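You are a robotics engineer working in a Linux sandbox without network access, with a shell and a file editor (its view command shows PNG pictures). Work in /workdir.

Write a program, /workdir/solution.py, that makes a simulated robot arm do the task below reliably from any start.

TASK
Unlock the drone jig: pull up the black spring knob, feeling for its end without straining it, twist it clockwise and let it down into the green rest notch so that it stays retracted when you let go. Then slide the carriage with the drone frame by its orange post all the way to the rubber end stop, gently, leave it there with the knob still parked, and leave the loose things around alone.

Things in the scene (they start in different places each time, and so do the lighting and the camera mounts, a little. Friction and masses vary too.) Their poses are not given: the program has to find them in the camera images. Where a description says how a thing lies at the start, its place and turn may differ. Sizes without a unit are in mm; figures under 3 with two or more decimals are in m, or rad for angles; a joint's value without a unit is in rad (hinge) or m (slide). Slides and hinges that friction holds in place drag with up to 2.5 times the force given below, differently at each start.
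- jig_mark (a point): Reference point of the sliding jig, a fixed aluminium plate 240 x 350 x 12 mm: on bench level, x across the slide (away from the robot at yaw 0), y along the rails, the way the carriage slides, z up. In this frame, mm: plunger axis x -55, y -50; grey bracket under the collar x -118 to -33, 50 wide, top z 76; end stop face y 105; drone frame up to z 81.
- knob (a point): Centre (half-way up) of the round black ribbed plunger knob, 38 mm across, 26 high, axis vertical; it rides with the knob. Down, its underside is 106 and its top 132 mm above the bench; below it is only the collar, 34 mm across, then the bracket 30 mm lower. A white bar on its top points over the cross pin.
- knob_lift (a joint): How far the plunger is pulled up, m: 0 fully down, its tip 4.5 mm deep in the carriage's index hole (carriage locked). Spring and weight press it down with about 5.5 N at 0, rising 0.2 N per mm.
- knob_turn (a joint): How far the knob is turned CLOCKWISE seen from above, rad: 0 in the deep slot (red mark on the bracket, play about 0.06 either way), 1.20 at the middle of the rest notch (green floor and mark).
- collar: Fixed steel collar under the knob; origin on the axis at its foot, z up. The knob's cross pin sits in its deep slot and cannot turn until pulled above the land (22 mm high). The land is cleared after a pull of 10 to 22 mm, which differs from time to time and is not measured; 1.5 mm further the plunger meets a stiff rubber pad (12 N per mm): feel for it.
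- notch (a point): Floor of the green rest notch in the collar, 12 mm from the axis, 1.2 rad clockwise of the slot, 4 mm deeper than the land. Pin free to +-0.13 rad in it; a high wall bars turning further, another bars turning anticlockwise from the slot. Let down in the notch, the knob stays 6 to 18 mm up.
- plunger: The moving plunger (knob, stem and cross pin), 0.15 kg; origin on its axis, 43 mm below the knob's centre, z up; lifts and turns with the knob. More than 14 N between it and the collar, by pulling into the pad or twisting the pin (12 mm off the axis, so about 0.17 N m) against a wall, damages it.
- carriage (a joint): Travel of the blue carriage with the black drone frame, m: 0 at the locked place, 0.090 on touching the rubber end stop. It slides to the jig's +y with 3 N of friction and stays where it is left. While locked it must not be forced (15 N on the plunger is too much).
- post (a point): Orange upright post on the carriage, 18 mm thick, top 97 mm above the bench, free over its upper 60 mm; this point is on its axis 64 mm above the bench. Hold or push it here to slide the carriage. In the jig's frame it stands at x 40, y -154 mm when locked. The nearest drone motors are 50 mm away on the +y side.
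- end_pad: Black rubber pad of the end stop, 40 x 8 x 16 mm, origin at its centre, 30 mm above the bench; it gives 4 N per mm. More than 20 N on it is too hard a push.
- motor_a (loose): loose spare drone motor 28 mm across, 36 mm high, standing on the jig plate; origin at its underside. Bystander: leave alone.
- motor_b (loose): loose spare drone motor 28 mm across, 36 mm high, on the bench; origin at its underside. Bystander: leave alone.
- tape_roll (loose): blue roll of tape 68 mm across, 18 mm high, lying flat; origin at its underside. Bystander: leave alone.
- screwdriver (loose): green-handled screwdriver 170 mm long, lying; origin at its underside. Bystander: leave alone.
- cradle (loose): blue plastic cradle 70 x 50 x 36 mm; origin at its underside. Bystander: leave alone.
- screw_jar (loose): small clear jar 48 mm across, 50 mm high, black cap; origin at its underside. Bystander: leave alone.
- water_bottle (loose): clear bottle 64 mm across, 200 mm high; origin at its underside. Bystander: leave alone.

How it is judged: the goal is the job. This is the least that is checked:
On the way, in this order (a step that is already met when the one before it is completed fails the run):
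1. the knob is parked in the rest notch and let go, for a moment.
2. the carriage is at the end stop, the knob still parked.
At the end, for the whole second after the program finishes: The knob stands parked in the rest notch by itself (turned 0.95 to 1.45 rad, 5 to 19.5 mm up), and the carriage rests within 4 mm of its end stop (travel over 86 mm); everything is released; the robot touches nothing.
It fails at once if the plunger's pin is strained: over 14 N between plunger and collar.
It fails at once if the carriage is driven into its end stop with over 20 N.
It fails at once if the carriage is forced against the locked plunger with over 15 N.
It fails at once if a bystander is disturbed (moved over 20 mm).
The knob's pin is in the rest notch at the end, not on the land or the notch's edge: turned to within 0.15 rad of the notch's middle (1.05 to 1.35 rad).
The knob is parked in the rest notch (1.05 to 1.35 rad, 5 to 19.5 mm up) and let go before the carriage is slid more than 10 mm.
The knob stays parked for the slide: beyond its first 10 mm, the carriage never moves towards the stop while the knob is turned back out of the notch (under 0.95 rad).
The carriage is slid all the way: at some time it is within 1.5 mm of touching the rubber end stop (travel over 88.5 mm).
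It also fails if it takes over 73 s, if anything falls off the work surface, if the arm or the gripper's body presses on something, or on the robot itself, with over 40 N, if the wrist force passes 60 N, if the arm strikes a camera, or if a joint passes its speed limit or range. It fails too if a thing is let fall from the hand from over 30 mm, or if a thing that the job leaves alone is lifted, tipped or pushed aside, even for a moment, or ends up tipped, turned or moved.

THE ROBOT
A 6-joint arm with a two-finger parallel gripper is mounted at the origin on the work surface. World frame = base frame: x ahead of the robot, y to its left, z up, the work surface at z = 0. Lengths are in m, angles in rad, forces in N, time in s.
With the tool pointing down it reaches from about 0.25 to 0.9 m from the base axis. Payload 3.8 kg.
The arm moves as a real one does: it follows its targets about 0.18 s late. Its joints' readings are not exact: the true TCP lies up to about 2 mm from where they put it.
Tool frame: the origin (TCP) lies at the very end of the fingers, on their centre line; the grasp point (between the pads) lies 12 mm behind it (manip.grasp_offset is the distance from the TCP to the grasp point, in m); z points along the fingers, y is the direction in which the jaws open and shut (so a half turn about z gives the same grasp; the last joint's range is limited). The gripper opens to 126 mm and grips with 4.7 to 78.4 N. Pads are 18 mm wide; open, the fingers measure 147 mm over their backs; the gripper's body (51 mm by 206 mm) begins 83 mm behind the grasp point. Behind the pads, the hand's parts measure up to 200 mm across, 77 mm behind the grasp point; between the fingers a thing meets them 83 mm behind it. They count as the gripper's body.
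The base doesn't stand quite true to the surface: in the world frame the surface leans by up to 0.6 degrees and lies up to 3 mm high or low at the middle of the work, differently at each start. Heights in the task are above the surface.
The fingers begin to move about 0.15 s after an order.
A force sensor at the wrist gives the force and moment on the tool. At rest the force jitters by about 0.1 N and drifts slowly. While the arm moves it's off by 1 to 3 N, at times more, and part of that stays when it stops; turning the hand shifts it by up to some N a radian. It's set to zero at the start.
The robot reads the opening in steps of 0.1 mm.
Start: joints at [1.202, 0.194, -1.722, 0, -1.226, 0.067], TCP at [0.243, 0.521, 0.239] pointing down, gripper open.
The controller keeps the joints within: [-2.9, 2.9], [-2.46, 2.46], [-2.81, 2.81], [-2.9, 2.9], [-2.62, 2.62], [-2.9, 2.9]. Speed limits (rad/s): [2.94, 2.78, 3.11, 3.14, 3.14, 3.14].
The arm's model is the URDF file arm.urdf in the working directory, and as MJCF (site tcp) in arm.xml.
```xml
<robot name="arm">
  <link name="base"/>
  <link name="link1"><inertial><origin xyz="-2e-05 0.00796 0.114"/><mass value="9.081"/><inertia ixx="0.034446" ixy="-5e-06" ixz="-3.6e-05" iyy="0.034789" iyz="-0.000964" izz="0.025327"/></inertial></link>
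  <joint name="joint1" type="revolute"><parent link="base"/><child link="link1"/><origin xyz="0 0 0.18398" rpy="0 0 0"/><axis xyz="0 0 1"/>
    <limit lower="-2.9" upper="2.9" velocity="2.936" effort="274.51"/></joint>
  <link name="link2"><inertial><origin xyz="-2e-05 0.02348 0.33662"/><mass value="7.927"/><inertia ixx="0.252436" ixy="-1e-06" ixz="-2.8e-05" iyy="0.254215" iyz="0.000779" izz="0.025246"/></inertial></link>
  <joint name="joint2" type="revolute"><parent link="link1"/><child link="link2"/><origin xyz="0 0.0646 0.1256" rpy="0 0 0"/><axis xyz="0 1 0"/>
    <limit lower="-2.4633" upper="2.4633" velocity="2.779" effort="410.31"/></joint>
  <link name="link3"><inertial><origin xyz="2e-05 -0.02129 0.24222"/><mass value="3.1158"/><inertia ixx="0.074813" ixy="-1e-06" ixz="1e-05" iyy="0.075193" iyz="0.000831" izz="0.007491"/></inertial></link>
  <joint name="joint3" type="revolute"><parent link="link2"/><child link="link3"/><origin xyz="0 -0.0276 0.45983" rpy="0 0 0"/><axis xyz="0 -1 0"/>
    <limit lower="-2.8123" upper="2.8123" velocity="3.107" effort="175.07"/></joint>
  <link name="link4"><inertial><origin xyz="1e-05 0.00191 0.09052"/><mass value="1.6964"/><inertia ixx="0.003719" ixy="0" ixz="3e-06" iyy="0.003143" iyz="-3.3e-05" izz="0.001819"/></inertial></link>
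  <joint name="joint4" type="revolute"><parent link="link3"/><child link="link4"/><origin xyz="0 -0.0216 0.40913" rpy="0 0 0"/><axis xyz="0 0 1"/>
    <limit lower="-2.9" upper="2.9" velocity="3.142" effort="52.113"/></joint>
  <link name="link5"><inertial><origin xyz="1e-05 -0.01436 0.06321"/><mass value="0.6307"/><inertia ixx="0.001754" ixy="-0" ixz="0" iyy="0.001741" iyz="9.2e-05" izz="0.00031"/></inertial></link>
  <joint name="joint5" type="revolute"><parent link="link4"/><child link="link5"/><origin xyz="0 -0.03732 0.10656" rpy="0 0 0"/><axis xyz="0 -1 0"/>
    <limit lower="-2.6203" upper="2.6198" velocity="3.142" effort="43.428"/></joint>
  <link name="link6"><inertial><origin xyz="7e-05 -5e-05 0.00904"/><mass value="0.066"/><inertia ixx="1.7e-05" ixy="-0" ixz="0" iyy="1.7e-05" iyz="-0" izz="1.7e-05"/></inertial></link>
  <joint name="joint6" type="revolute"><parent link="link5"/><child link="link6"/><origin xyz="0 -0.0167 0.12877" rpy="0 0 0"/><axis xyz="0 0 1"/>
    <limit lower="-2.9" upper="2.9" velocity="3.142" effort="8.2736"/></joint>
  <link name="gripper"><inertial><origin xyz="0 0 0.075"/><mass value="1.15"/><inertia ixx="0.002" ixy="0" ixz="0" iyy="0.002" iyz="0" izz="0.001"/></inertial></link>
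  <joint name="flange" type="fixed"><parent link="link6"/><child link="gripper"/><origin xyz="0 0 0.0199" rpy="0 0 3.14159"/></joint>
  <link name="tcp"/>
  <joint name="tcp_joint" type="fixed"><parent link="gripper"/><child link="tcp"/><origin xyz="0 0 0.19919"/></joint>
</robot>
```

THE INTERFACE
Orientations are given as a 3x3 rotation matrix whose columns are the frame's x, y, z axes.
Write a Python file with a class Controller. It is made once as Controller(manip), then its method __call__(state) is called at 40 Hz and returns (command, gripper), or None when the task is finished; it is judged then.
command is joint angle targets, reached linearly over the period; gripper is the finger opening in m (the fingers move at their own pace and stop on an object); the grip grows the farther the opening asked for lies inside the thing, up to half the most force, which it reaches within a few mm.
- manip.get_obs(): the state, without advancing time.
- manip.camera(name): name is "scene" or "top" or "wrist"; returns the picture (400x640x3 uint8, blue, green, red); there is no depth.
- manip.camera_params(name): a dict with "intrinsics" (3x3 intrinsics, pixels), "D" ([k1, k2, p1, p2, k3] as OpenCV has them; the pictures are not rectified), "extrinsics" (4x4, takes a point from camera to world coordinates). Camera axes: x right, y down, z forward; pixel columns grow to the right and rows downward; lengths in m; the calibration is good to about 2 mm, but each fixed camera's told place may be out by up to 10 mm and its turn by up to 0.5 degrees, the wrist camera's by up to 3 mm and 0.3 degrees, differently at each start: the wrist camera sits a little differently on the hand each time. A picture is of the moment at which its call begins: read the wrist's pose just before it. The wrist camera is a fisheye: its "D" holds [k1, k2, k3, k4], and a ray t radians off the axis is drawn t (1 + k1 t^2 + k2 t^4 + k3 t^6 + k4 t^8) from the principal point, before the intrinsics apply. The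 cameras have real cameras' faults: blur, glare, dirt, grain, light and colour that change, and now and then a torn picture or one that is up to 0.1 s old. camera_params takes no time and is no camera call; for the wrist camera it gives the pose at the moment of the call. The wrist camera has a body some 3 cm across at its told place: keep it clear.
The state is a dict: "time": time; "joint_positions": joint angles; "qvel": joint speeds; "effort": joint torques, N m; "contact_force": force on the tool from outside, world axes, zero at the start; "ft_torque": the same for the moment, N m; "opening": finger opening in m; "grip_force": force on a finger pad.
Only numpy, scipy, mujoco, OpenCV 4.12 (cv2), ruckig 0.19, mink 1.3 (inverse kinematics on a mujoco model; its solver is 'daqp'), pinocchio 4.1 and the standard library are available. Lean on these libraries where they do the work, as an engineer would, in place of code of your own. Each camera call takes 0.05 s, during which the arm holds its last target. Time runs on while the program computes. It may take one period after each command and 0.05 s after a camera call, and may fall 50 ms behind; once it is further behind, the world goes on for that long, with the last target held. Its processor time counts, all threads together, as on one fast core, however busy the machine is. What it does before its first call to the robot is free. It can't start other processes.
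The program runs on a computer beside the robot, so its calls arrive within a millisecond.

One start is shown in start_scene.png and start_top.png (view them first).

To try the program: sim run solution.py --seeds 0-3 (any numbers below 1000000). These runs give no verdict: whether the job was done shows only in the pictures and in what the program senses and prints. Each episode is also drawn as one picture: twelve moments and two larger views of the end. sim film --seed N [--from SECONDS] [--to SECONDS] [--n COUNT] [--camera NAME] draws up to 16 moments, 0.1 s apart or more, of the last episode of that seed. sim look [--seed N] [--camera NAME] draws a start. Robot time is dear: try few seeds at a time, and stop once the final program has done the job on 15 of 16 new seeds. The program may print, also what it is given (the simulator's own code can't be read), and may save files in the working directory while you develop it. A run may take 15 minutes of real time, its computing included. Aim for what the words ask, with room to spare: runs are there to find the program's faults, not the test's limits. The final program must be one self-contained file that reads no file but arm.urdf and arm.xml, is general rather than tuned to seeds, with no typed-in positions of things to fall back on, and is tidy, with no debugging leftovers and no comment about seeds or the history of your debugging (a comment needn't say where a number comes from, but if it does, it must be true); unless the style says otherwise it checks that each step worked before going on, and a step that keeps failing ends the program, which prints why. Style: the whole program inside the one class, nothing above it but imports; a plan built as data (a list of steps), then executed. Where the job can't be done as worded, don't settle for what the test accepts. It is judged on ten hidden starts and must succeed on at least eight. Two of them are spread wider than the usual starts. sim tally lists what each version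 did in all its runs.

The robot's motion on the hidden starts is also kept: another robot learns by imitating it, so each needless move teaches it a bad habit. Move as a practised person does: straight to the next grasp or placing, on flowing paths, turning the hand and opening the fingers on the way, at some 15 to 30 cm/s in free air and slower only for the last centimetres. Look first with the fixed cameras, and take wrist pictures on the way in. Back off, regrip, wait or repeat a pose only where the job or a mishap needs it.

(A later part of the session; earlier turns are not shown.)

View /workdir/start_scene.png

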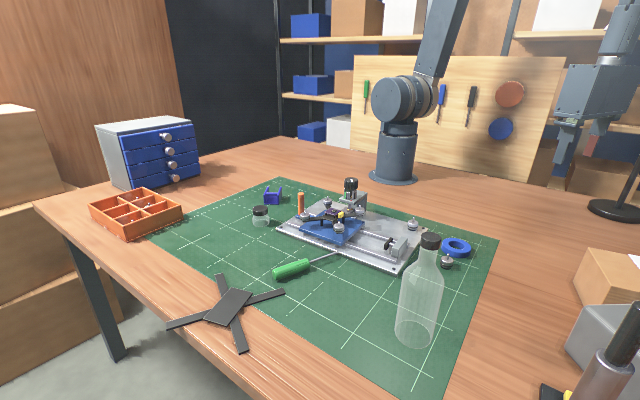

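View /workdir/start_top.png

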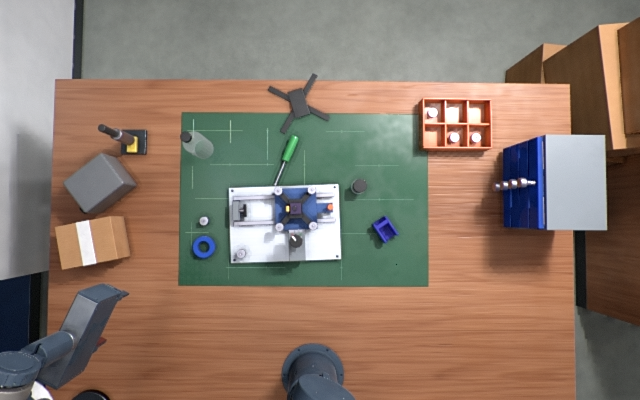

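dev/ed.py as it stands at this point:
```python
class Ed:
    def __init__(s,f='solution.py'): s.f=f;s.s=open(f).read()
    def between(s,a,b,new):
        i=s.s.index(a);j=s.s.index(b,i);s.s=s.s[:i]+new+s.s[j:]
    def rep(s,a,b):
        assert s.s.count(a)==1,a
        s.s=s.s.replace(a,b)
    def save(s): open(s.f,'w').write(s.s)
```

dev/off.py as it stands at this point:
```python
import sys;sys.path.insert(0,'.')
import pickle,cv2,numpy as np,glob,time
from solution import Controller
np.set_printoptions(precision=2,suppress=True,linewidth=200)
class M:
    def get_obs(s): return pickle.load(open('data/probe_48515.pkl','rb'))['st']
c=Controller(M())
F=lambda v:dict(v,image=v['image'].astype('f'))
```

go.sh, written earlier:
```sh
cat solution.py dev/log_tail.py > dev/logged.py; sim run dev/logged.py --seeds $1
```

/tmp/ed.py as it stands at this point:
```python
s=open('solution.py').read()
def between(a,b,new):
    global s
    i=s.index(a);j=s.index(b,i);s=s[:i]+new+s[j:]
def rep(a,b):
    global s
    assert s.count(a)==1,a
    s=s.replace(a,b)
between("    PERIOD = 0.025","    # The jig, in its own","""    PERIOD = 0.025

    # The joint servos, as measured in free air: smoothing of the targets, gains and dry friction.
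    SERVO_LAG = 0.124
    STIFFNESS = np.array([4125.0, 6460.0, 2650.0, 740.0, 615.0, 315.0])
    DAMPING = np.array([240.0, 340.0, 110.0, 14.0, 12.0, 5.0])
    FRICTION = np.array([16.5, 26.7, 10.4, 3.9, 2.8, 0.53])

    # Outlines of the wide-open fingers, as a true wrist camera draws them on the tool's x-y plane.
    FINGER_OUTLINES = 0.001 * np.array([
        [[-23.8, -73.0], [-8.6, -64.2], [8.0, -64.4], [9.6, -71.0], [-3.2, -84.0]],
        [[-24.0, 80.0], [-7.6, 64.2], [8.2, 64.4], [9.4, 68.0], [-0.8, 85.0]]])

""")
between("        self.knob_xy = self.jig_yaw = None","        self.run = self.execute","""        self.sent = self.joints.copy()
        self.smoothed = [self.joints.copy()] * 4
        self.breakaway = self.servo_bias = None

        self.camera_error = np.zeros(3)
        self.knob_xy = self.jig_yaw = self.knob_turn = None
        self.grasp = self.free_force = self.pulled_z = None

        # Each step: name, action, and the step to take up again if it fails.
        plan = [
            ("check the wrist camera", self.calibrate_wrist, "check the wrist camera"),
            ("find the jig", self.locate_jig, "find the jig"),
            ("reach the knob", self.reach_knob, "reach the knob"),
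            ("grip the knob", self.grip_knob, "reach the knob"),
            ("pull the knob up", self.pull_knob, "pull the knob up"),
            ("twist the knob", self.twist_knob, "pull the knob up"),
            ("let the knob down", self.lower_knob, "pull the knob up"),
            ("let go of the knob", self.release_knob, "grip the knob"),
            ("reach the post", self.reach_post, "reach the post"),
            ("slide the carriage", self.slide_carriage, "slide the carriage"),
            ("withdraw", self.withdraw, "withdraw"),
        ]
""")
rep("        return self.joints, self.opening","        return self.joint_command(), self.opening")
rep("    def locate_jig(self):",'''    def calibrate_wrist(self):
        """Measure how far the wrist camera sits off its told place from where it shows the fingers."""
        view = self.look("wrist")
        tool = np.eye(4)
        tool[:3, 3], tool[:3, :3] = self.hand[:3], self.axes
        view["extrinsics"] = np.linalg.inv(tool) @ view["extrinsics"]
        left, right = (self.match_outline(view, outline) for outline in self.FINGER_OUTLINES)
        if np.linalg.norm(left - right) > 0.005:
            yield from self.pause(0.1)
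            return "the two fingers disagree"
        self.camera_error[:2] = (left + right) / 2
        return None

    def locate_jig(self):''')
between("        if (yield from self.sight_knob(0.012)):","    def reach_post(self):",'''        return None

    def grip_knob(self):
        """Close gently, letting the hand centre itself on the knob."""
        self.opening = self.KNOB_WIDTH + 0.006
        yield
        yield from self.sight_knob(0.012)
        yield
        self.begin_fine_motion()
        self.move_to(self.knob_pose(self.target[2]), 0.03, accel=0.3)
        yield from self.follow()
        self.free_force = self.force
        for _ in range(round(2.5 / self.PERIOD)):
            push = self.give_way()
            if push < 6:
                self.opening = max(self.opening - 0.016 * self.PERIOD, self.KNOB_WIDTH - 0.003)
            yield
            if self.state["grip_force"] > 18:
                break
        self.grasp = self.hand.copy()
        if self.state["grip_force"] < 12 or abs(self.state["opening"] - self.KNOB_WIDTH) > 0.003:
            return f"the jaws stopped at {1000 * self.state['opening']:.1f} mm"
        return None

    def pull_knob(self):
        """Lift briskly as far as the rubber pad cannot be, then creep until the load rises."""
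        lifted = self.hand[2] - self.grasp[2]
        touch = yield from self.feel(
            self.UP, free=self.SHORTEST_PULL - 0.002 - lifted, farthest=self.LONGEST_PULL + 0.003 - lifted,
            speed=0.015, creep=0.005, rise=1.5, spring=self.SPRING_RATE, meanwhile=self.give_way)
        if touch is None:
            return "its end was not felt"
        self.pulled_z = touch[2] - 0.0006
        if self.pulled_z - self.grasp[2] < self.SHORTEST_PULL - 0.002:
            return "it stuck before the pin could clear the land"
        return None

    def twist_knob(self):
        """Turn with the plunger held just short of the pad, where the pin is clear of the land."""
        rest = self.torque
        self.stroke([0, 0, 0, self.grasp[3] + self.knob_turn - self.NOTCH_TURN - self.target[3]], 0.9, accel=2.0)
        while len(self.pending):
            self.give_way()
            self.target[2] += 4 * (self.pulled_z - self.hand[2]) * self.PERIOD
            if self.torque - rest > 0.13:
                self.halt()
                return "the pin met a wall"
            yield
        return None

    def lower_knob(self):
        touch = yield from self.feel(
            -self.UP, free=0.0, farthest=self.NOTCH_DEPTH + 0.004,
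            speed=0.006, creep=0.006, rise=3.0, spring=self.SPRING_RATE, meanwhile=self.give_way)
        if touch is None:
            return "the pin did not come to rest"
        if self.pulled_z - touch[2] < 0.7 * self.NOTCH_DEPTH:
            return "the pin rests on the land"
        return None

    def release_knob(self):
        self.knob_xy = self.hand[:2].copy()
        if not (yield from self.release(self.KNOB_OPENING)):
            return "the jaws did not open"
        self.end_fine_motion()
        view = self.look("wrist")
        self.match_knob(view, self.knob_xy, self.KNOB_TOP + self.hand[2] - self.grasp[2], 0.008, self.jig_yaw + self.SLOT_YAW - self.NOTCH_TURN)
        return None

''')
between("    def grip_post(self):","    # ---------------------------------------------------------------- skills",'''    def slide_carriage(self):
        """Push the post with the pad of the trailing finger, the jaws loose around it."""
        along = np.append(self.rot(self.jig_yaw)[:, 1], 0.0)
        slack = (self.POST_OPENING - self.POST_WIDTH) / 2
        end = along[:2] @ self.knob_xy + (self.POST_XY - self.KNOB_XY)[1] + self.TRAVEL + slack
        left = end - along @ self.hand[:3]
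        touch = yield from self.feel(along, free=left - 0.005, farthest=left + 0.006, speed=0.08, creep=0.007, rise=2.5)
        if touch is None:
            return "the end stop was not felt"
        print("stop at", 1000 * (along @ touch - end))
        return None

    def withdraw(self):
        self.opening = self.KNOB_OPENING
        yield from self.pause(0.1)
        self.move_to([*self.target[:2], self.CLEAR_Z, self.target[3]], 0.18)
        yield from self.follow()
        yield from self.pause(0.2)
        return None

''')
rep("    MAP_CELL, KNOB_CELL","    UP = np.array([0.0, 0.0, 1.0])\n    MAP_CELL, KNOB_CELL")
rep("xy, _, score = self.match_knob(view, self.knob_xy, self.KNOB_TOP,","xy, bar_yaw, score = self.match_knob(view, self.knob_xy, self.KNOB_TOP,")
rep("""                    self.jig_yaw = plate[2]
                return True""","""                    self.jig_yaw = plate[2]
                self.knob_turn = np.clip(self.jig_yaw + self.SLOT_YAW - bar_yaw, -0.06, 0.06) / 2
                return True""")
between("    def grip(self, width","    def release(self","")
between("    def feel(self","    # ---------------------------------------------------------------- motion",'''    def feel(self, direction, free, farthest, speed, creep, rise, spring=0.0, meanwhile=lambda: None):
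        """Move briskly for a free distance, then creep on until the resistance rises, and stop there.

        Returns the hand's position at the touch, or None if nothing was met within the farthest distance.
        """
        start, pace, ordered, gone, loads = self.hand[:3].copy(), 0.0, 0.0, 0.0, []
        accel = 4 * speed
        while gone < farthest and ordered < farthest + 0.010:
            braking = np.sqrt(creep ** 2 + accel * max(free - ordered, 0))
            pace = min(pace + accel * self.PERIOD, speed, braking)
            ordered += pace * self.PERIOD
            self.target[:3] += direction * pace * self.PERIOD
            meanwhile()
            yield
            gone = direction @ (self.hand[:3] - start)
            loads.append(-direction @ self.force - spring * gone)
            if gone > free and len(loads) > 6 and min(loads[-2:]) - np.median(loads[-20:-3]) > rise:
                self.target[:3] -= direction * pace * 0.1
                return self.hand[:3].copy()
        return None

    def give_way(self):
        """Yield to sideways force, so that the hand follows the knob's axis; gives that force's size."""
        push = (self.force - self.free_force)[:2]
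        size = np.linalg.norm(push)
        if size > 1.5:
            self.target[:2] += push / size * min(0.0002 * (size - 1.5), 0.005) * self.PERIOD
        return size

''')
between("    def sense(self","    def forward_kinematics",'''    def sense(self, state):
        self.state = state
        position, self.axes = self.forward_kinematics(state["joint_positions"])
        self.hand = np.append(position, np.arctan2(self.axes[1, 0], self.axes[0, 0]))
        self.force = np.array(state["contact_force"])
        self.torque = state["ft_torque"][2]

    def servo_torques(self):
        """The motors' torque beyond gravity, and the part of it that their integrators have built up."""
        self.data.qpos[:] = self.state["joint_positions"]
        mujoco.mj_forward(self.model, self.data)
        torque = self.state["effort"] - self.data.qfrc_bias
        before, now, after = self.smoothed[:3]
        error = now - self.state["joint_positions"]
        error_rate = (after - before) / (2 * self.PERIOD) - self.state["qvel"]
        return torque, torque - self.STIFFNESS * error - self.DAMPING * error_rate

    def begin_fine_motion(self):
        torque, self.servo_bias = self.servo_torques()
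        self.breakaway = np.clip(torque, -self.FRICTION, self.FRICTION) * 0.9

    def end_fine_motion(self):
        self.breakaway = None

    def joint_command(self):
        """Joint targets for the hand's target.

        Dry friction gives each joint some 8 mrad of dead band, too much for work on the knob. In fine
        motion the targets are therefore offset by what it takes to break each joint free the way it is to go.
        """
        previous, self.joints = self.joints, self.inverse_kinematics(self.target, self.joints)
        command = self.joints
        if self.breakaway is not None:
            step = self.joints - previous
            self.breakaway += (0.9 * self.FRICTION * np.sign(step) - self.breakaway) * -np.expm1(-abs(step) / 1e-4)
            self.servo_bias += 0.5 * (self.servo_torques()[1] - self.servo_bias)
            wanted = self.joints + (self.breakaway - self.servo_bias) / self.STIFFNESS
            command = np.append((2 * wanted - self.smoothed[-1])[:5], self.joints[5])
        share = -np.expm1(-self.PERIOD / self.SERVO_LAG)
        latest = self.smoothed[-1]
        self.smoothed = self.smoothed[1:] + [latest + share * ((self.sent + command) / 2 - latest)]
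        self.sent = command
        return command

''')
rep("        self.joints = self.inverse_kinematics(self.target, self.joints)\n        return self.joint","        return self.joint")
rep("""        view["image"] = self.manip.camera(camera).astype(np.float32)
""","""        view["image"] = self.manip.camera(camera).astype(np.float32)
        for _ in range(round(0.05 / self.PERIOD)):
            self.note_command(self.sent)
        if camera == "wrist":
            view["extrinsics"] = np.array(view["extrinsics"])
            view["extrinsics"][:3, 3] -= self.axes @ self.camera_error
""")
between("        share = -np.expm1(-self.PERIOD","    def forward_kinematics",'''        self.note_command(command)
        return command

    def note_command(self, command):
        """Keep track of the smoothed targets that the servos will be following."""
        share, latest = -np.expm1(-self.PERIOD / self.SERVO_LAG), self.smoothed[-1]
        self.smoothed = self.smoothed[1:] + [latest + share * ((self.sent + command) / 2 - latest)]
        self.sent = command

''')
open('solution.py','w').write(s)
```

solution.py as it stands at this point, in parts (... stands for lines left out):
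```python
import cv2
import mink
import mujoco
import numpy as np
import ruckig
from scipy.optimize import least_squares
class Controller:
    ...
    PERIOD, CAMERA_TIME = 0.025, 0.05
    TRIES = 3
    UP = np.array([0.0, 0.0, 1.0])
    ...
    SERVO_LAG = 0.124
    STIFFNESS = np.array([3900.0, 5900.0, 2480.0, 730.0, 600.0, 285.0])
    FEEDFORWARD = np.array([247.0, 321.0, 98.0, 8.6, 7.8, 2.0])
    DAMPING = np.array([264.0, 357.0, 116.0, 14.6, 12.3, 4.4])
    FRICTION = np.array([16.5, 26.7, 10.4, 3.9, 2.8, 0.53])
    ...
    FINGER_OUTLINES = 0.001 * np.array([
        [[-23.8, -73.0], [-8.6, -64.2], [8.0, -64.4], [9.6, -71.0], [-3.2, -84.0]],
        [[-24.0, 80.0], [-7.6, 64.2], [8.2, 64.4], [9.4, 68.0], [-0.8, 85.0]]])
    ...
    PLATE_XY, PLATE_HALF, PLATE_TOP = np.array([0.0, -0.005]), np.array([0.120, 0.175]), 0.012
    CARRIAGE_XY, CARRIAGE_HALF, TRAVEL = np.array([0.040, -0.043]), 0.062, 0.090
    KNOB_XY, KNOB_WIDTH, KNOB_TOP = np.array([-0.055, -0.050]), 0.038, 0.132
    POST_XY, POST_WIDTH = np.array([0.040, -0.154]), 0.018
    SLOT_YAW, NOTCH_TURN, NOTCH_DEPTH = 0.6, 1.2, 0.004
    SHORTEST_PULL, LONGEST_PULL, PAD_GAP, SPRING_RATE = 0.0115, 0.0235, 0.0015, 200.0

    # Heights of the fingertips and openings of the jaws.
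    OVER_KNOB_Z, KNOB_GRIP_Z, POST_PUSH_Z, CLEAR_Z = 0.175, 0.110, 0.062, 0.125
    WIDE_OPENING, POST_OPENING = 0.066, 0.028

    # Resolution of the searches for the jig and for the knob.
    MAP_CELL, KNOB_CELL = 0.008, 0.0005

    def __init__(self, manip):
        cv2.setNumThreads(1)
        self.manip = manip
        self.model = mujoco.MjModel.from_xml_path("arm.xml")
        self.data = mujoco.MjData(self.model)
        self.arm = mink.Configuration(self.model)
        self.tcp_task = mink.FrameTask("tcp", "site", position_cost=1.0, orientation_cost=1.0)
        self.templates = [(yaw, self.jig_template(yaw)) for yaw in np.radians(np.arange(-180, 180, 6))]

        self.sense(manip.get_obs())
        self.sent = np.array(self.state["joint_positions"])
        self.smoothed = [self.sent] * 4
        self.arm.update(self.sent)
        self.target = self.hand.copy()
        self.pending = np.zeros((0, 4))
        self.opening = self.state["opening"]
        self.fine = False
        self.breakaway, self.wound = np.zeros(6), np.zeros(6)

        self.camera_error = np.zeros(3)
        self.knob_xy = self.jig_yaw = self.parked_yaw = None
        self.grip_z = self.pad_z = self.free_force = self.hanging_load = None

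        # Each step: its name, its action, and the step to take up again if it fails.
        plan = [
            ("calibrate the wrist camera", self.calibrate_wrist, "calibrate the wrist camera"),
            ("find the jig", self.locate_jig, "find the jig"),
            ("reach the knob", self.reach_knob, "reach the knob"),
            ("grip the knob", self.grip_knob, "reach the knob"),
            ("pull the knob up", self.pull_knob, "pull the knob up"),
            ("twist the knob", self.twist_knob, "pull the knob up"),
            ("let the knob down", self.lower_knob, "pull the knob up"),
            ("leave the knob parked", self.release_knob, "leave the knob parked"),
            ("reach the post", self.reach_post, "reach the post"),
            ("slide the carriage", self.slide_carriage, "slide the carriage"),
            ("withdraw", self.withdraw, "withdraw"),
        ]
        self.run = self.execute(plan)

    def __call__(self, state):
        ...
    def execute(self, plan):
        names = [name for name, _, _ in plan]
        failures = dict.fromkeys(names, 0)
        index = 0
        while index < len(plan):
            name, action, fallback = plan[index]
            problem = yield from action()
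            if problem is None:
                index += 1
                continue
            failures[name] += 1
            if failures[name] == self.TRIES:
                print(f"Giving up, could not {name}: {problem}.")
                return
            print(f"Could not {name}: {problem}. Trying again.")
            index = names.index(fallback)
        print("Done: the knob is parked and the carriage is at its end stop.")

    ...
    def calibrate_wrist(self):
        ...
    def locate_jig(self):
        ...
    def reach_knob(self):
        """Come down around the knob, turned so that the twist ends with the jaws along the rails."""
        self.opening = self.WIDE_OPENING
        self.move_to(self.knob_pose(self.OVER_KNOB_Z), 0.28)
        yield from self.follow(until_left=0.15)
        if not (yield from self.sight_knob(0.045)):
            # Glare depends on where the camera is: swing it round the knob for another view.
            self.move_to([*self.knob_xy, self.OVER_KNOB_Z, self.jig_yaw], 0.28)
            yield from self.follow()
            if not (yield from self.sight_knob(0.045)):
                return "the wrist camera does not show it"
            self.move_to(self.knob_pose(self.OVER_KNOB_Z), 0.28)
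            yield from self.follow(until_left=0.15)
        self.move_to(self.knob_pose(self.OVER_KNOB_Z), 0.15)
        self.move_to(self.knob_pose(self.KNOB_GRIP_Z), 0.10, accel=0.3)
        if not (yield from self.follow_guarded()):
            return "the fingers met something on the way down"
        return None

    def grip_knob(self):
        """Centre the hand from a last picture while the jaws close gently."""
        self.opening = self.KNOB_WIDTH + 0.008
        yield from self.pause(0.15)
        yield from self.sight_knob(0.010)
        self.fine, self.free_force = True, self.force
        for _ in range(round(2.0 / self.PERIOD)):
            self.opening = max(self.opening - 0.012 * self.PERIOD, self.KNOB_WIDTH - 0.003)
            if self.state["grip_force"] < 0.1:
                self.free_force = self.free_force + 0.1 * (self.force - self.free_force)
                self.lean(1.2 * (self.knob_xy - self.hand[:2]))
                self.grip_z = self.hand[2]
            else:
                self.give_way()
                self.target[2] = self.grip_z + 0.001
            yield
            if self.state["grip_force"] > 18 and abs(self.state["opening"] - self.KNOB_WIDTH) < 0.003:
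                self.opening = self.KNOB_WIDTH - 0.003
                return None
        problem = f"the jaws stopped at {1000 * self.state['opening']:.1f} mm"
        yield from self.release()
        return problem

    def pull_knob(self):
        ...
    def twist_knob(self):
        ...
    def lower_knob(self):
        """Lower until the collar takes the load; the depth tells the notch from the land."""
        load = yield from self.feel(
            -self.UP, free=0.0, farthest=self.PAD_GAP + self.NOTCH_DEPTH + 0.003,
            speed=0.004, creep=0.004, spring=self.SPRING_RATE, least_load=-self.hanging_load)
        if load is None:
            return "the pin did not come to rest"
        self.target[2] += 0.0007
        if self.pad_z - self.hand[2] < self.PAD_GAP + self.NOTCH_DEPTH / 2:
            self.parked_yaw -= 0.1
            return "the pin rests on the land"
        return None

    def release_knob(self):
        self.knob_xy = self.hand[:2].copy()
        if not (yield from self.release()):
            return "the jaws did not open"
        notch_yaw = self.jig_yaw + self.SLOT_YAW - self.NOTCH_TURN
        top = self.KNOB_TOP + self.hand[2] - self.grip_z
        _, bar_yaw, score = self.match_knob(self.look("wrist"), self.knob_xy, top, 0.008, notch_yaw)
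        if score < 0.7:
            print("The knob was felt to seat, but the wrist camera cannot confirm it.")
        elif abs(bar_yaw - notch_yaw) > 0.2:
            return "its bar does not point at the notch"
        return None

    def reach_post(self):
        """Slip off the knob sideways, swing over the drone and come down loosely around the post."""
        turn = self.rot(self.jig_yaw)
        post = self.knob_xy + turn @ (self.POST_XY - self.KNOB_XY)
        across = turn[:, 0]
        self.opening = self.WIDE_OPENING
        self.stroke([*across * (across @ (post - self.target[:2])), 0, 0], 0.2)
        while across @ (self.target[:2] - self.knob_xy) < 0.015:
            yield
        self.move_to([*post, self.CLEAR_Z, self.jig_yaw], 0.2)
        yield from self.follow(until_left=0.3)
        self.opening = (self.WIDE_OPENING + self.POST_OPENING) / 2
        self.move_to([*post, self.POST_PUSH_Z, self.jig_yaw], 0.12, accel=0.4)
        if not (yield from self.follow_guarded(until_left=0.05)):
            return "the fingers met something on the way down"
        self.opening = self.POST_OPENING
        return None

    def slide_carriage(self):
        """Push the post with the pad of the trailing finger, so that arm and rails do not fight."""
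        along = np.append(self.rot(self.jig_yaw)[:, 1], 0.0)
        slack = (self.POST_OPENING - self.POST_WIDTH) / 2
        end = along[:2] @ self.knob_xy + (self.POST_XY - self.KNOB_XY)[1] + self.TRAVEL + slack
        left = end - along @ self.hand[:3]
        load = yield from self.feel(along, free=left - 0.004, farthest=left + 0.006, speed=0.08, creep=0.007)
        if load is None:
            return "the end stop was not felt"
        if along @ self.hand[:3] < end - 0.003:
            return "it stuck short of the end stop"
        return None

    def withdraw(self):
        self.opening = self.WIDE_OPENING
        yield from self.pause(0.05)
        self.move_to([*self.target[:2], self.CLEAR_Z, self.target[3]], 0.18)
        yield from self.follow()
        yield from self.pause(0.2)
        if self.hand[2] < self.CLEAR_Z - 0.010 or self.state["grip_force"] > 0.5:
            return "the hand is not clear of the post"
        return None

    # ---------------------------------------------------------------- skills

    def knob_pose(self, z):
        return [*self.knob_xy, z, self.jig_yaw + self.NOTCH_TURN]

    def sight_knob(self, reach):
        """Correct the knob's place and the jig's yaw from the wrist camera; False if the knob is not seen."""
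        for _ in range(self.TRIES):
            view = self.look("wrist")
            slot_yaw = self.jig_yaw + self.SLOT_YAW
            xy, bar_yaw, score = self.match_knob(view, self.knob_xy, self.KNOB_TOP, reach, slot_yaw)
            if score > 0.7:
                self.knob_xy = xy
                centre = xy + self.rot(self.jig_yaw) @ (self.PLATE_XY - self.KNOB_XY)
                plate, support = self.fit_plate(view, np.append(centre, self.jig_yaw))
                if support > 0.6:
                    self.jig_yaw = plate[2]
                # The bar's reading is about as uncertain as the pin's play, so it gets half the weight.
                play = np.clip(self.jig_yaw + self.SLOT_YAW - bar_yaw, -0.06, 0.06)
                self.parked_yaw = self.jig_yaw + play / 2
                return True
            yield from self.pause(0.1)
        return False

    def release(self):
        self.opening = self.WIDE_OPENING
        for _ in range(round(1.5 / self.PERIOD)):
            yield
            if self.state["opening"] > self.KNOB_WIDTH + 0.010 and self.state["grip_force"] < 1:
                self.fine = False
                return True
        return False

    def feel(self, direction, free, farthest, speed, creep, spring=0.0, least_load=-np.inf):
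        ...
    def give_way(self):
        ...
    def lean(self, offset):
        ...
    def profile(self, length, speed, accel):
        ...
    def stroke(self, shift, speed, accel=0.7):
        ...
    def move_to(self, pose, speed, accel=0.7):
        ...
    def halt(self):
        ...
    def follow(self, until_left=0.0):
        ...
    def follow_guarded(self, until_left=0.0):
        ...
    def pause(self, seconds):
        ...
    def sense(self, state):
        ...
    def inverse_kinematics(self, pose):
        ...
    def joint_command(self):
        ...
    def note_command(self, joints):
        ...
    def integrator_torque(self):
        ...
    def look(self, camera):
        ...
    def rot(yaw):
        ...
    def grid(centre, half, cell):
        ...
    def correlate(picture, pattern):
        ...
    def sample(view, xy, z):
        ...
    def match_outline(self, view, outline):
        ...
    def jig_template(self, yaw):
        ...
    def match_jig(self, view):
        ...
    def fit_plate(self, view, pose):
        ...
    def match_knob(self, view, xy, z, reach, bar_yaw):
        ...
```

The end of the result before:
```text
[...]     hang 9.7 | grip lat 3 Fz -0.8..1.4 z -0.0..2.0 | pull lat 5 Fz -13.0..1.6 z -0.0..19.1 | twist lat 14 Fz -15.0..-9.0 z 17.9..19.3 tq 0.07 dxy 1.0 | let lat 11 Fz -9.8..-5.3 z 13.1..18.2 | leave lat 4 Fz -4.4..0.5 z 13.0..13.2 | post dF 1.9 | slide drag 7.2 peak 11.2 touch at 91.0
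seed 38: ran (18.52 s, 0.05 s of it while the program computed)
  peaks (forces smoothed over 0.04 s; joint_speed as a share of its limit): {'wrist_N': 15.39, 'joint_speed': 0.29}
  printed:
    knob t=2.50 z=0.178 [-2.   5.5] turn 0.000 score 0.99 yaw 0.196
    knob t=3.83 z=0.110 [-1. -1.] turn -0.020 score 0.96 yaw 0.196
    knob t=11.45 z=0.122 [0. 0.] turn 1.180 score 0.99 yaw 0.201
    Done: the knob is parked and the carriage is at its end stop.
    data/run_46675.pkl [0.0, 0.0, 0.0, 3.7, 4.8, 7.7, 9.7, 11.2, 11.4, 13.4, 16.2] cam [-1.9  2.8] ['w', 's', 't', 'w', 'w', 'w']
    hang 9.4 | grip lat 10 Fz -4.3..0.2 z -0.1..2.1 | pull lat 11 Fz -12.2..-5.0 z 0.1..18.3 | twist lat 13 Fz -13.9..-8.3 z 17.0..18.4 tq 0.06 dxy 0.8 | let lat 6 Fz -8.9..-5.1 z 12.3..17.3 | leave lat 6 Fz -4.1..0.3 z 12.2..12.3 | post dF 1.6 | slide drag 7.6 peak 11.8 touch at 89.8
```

```bash
cd /workdir; cat > /tmp/ed6.py <<'E'
import sys;sys.path.insert(0,'dev')
from ed import Ed
e=Ed()
e.rep("WIDE_OPENING, POST_OPENING = 0.066, 0.028","KNOB_OPENING, POST_OPENING, PUSH_OPENING = 0.076, 0.048, 0.028")
e.rep("        self.opening = self.POST_OPENING\n","        self.opening = self.PUSH_OPENING\n")
e.rep("(self.POST_OPENING - self.POST_WIDTH)","(self.PUSH_OPENING - self.POST_WIDTH)")
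e.rep("(self.WIDE_OPENING + self.POST_OPENING) / 2","self.POST_OPENING")
e.rep("""    def withdraw(self):
        self.opening = self.WIDE_OPENING""","""    def withdraw(self):
        self.opening = self.POST_OPENING""")
e.s=e.s.replace("WIDE_OPENING","KNOB_OPENING")
e.rep("""0.10, accel=0.3)
""","""0.10, accel=0.3)
        # A late picture misleads while the hand is fast, so look again as it slows, still above the knob.
        yield from self.pause(0.225)
        if (yield from self.sight_knob(0.030, tries=1)):
            self.move_to(self.knob_pose(self.KNOB_GRIP_Z), 0.15)
""")
e.rep("def sight_knob(self, reach):","def sight_knob(self, reach, tries=TRIES):")
e.rep("""        for _ in range(self.TRIES):
            view = self.look("wrist")""","""        for attempt in range(tries):
            if attempt:
                yield from self.pause(0.1)
            view = self.look("wrist")""")
e.rep("""                return True
            yield from self.pause(0.1)
""","""                return True
""")
e.rep("""        self.opening = self.KNOB_WIDTH + 0.008
        yield from self.pause(0.15)
        yield from self.sight_knob(0.010)
""","""        self.opening = self.KNOB_WIDTH + 0.020
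        yield from self.pause(0.15)
        yield from self.sight_knob(0.014)
        self.opening = self.KNOB_WIDTH + 0.006 + np.linalg.norm(self.knob_xy - self.hand[:2])
""")
e.rep("range(round(2.0 / self.PERIOD))","range(round(2.5 / self.PERIOD))")
e.rep("""        print("Done: the knob is parked and the carriage is at its end stop.")""","""        print("Done:", "; ".join(self.findings) + ".")""")
e.rep("self.hanging_load = None\n","self.hanging_load = None\n        self.findings = []\n")
e.rep("""            return "the pin rests on the land"
""","""            return "the pin rests on the land"
        pulled, seated = 1000 * (self.pad_z - self.grip_z), 1000 * (self.hand[2] - self.grip_z)
        self.findings.append(f"knob pulled {pulled:.1f} mm and seated {seated:.1f} mm up")
""")
e.between("        if score < 0.7:\n            print","    def reach_post","""        if score < self.KNOB_SCORE:
            self.findings.append("its turn was felt but could not be seen")
            return None
        if abs(bar_yaw - notch_yaw) > 0.15:
            return "its bar does not point at the notch"
        self.findings.append(f"turned {self.NOTCH_TURN + notch_yaw - bar_yaw:.2f} rad")
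        return None

""")
e.rep("if score > 0.7:","if score > self.KNOB_SCORE:")
e.rep("""    # Resolution of the searches for the jig and for the knob.
    MAP_CELL, KNOB_CELL = 0.008, 0.0005""","""    # Resolution of the searches for the jig and for the knob, and the score at which the knob counts as seen.
    MAP_CELL, KNOB_CELL, KNOB_SCORE = 0.008, 0.0005, 0.7""")
e.rep("""        if along @ self.hand[:3] < end - 0.003:
            return "it stuck short of the end stop"
""","""        travel = self.TRAVEL + along @ self.hand[:3] - end
        if travel < self.TRAVEL - 0.003:
            return "it stuck short of the end stop"
        self.findings.append(f"end stop felt after {1000 * travel:.1f} mm")
""")
e.save()
E
grep -q PUSH_OPENING solution.py || python /tmp/ed6.py
python - <<'E'
import sys;sys.path.insert(0,'dev')
from off import *
for f in sorted(glob.glob('data/run_*')):
    L,V,M,y=pickle.load(open(f,'rb'));S=[v for v in V if v['name']=='scene']
    if not S:continue
    p,s=c.match_jig(F(S[0]));p,u=c.fit_plate(F(S[0]),p);k=p[:2]+c.rot(p[2])@(c.KNOB_XY-c.PLATE_XY)
    print(f,round(s,2),round(u,2),(k-V[-1]['hand'][:2])*1e3,round(p[2]-y,3))
E
sh dev/go.sh 26 | grep -v drawn
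```

```text
data/run_46443.pkl 0.52 0.7 [-7.54 -2.02] 0.006
data/run_46667.pkl 0.59 0.82 [-4.07  7.6 ] -0.011
data/run_46675.pkl 0.52 0.88 [-11.96 -18.58] -0.009
data/run_47589.pkl 0.52 0.79 [11.78  9.32] -0.009
data/run_48476.pkl 0.66 0.92 [-20.4  -10.88] 0.001
data/run_48726.pkl 0.7 0.8 [-5.    6.53] -0.001
data/run_49949.pkl 0.6 0.65 [12.73  4.73] 0.005
seed 26: ran (17.68 s, 0.06 s of it while the program computed)
  peaks (forces smoothed over 0.04 s; joint_speed as a share of its limit): {'wrist_N': 15.71, 'joint_speed': 0.28}
  printed:
    knob t=2.73 z=0.177 [19.  1.] turn 0.000 score 0.95 yaw 0.122
    knob t=3.01 z=0.175 [-1.5  4.5] turn -0.020 score 0.97 yaw 0.128
    knob t=4.11 z=0.111 [-0.5  0.5] turn 0.000 score 0.97 yaw 0.128
    knob t=10.91 z=0.119 [0.5 0. ] turn 1.180 score 0.98 yaw 0.130
    Done: knob pulled 15.3 mm and seated 9.2 mm up; turned 1.18 rad; end stop felt after 90.5 mm.
    data/run_49949.pkl [0.0, 0.0, 0.0, 4.0, 5.0, 7.2, 9.2, 10.7, 10.9, 12.8, 15.4] cam [-2.5  1.2] ['w', 's', 't', 'w', 'w', 'w', 'w']
    hang 8.9 | grip lat 5 Fz -2.8..0.3 z -0.0..2.6 | pull lat 6 Fz -11.7..-2.9 z 0.1..15.2 | twist lat 14 Fz -14.1..-7.9 z 14.1..15.4 tq 0.07 dxy 1.4 | let lat 10 Fz -8.8..-4.3 z 9.3..14.7 | leave lat 5 Fz -3.5..-0.1 z 9.1..9.3 | post dF 2.3 | slide drag 3.5 peak 7.5 touch at 90.5
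1 run
```

```bash
cd /workdir; sed -i "s/# The bar's reading is about as uncertain as the pin's play, so it gets half the weight./# Where the pin lies in the slot's play is a noisy reading, so it gets half the weight./" solution.py; awk 'length>115' solution.py; grep -n -i -e print -e seed -e 'open(' solution.py; md5sum solution.py; sim run solution.py --seeds 1000-1003; sim run solution.py --seeds 1004-1007
```

```text
            variation = self.correlate(grey ** 2, mask) - sum(self.correlate(grey, shape) ** 2 for shape in shading)
110:                print(f"Giving up, could not {name}: {problem}.")
112:            print(f"Could not {name}: {problem}. Trying again.")
114:        print("Done:", "; ".join(self.findings) + ".")
c2d187d6f8a171a82e0d06c25543a23d  solution.py
seed 1000: ran (18.72 s, 0.1 s of it while the program computed)
  peaks (forces smoothed over 0.04 s; joint_speed as a share of its limit): {'wrist_N': 15.5, 'joint_speed': 0.29}
  printed:
    Done: knob pulled 18.1 mm and seated 12.1 mm up; turned 1.18 rad; end stop felt after 89.8 mm.
seed 1001: ran (17.18 s, 0.06 s of it while the program computed)
  peaks (forces smoothed over 0.04 s; joint_speed as a share of its limit): {'wrist_N': 16.54, 'joint_speed': 0.29}
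  printed:
    Done: knob pulled 13.9 mm and seated 7.7 mm up; turned 1.18 rad; end stop felt after 90.4 mm.
seed 1002: ran (18.5 s, 0.05 s of it while the program computed)
  peaks (forces smoothed over 0.04 s; joint_speed as a share of its limit): {'wrist_N': 15.34, 'joint_speed': 0.28}
  printed:
    Done: knob pulled 18.6 mm and seated 12.5 mm up; turned 1.20 rad; end stop felt after 90.6 mm.
seed 1003: ran (19.23 s, 0.06 s of it while the program computed)
  peaks (forces smoothed over 0.04 s; joint_speed as a share of its limit): {'wrist_N': 15.97, 'joint_speed': 0.28}
  printed:
    Done: knob pulled 20.8 mm and seated 14.7 mm up; turned 1.18 rad; end stop felt after 90.3 mm.
seed 1000 drawn, picture: /workdir/pics/film_23_1000.png
seed 1001 drawn, picture: /workdir/pics/film_23_1001.png
seed 1002 drawn, picture: /workdir/pics/film_23_1002.png
seed 1003 drawn, picture: /workdir/pics/film_23_1003.png
4 run
seed 1004: ran (19.02 s, 0.07 s of it while the program computed)
  peaks (forces smoothed over 0.04 s; joint_speed as a share of its limit): {'wrist_N': 18.11, 'joint_speed': 0.29}
  printed:
    Done: knob pulled 19.3 mm and seated 13.2 mm up; turned 1.20 rad; end stop felt after 90.4 mm.
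seed 1005: ran (17.87 s, 0.07 s of it while the program computed)
  peaks (forces smoothed over 0.04 s; joint_speed as a share of its limit): {'wrist_N': 16.49, 'joint_speed': 0.28}
  printed:
    Done: knob pulled 16.3 mm and seated 10.2 mm up; turned 1.16 rad; end stop felt after 90.8 mm.
seed 1006: ran (18.69 s, 0.07 s of it while the program computed)
  peaks (forces smoothed over 0.04 s; joint_speed as a share of its limit): {'wrist_N': 16.25, 'joint_speed': 0.28}
  printed:
    Done: knob pulled 16.4 mm and seated 10.3 mm up; turned 1.20 rad; end stop felt after 90.6 mm.
seed 1007: ran (18.39 s, 0.07 s of it while the program computed)
  peaks (forces smoothed over 0.04 s; joint_speed as a share of its limit): {'wrist_N': 17.3, 'joint_speed': 0.29}
  printed:
    Done: knob pulled 18.9 mm and seated 12.8 mm up; turned 1.22 rad; end stop felt after 90.4 mm.
seed 1004 drawn, picture: /workdir/pics/film_27_1004.png
seed 1005 drawn, picture: /workdir/pics/film_27_1005.png
seed 1006 drawn, picture: /workdir/pics/film_27_1006.png
seed 1007 drawn, picture: /workdir/pics/film_27_1007.png
4 run
```

```bash
cd /workdir; sim run solution.py --seeds 1008-1011 | grep -v drawn; sim run solution.py --seeds 1012-1015 | grep -v drawn; python - <<'E'
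import cv2,glob,numpy as np
I=[cv2.resize(cv2.imread(glob.glob(f'pics/film_*_{s}.png')[0])[720:990,60:560],(480,259)) for s in range(1000,1016)]
cv2.imwrite('/tmp/a.png',np.vstack([np.hstack(I[i:i+4]) for i in range(0,16,4)]))
E
f=$(sim film --seed 1004 --from 3 --to 19 --n 16 --camera wrist | grep -o '/workdir.*png'); cp $f /tmp/b.png; sim tally; md5sum solution.py
```

View /tmp/a.png

View /tmp/b.png

```text
seed 1008: ran (17.46 s, 0.06 s of it while the program computed)
  peaks (forces smoothed over 0.04 s; joint_speed as a share of its limit): {'wrist_N': 14.32, 'joint_speed': 0.28}
  printed:
    Done: knob pulled 12.3 mm and seated 6.1 mm up; turned 1.20 rad; end stop felt after 90.2 mm.
seed 1009: ran (18.21 s, 0.06 s of it while the program computed)
  peaks (forces smoothed over 0.04 s; joint_speed as a share of its limit): {'wrist_N': 18.13, 'joint_speed': 0.29}
  printed:
    Done: knob pulled 16.2 mm and seated 10.0 mm up; turned 1.16 rad; end stop felt after 90.5 mm.
seed 1010: ran (18.23 s, 0.06 s of it while the program computed)
  peaks (forces smoothed over 0.04 s; joint_speed as a share of its limit): {'wrist_N': 14.53, 'joint_speed': 0.28}
  printed:
    Done: knob pulled 15.1 mm and seated 9.1 mm up; turned 1.24 rad; end stop felt after 90.9 mm.
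seed 1011: ran (18.96 s, 0.06 s of it while the program computed)
  peaks (forces smoothed over 0.04 s; joint_speed as a share of its limit): {'wrist_N': 16.71, 'joint_speed': 0.29}
  printed:
    Done: knob pulled 19.3 mm and seated 13.2 mm up; turned 1.18 rad; end stop felt after 90.4 mm.
4 run
seed 1012: ran (17.88 s, 0.06 s of it while the program computed)
  peaks (forces smoothed over 0.04 s; joint_speed as a share of its limit): {'wrist_N': 14.6, 'joint_speed': 0.31}
  printed:
    Done: knob pulled 14.9 mm and seated 8.8 mm up; turned 1.20 rad; end stop felt after 90.4 mm.
seed 1013: ran (18.73 s, 0.06 s of it while the program computed)
  peaks (forces smoothed over 0.04 s; joint_speed as a share of its limit): {'wrist_N': 16.42, 'joint_speed': 0.29}
  printed:
    Done: knob pulled 17.5 mm and seated 11.4 mm up; turned 1.22 rad; end stop felt after 91.1 mm.
seed 1014: ran (18.52 s, 0.05 s of it while the program computed)
  peaks (forces smoothed over 0.04 s; joint_speed as a share of its limit): {'wrist_N': 16.54, 'joint_speed': 0.28}
  printed:
    Done: knob pulled 20.6 mm and seated 14.5 mm up; turned 1.22 rad; end stop felt after 89.8 mm.
seed 1015: ran (16.92 s, 0.05 s of it while the program computed)
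  peaks (forces smoothed over 0.04 s; joint_speed as a share of its limit): {'wrist_N': 14.89, 'joint_speed': 0.29}
  printed:
    Done: knob pulled 12.2 mm and seated 6.1 mm up; turned 1.18 rad; end stop felt after 91.0 mm.
4 run
version 1, dev/probe.py: 2 runs, on seeds 0-1; peak wrist force 0 N, highest fall 0 mm, largest shift of a thing to be left alone 0 mm
version 2, dev/survey.py: 3 runs, on seeds 0-2; peak wrist force 2 N, highest fall 0 mm, largest shift of a thing to be left alone 0 mm
version 3, dev/logged.py: 1 runs, on seeds 0; peak wrist force 52 N, highest fall 0 mm, largest shift of a thing to be left alone 0 mm
version 4, dev/ident.py: 2 runs, on seeds 0-1; peak wrist force 2 N, highest fall 0 mm, largest shift of a thing to be left alone 0 mm
version 5, dev/logged.py: 1 runs, on seeds 0; peak wrist force 15 N, highest fall 0 mm, largest shift of a thing to be left alone 0 mm
version 6, dev/logged.py: 3 runs, on seeds 0-1,11; peak wrist force 18 N, highest fall 0 mm, largest shift of a thing to be left alone 0 mm
version 7, dev/logged.py: 6 runs, on seeds 18,26,28,30,32,38; peak wrist force 17 N, highest fall 0 mm, largest shift of a thing to be left alone 0 mm
version 8, dev/logged.py: 1 runs, on seeds 26; peak wrist force 16 N, highest fall 0 mm, largest shift of a thing to be left alone 0 mm
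version 9, solution.py as it stands: 16 runs, on seeds 1000-1015; peak wrist force 18 N, highest fall 0 mm, largest shift of a thing to be left alone 0 mm
c2d187d6f8a171a82e0d06c25543a23d  solution.py
```

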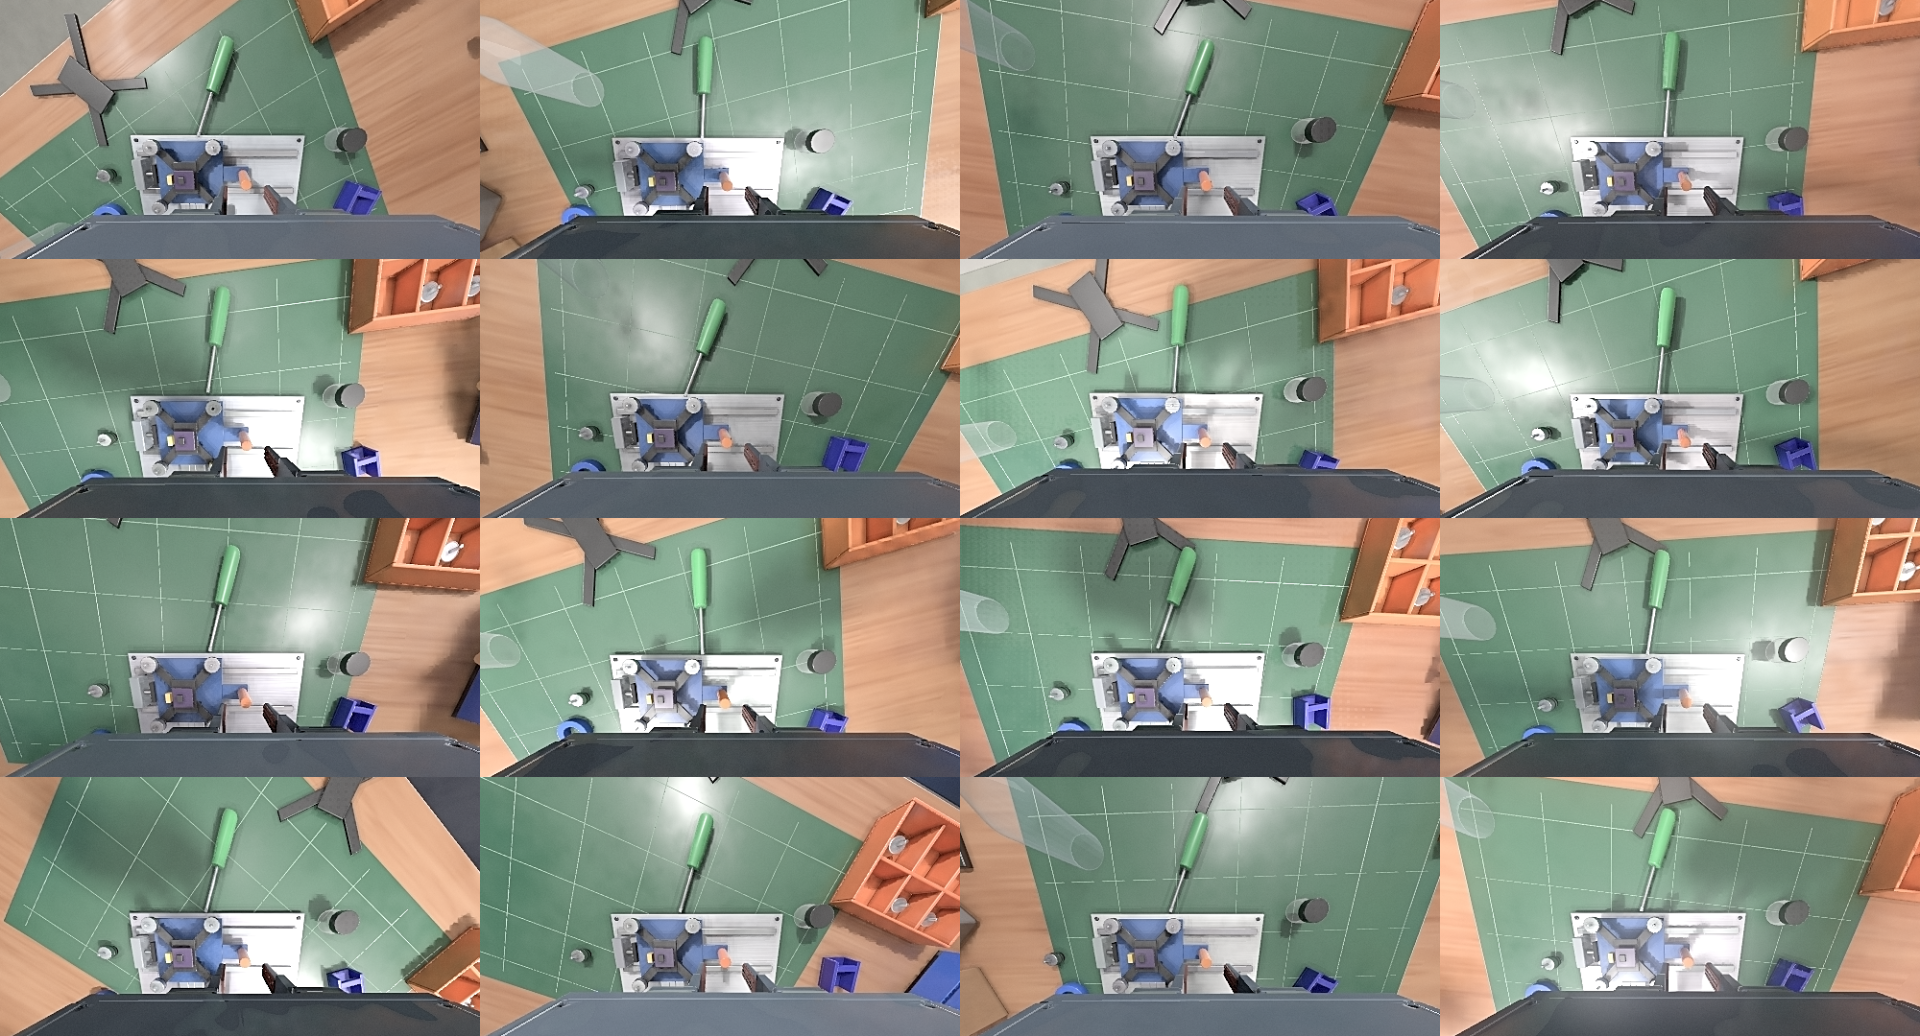

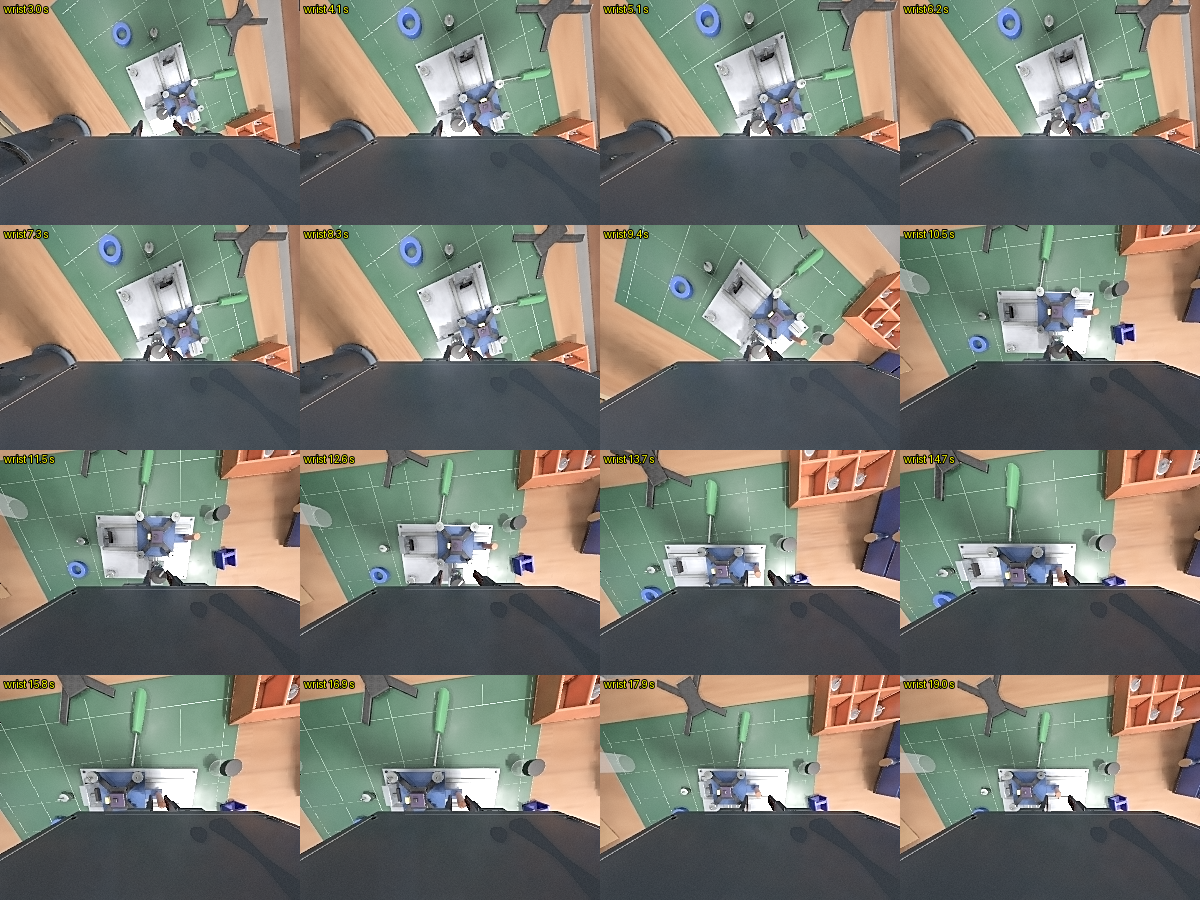

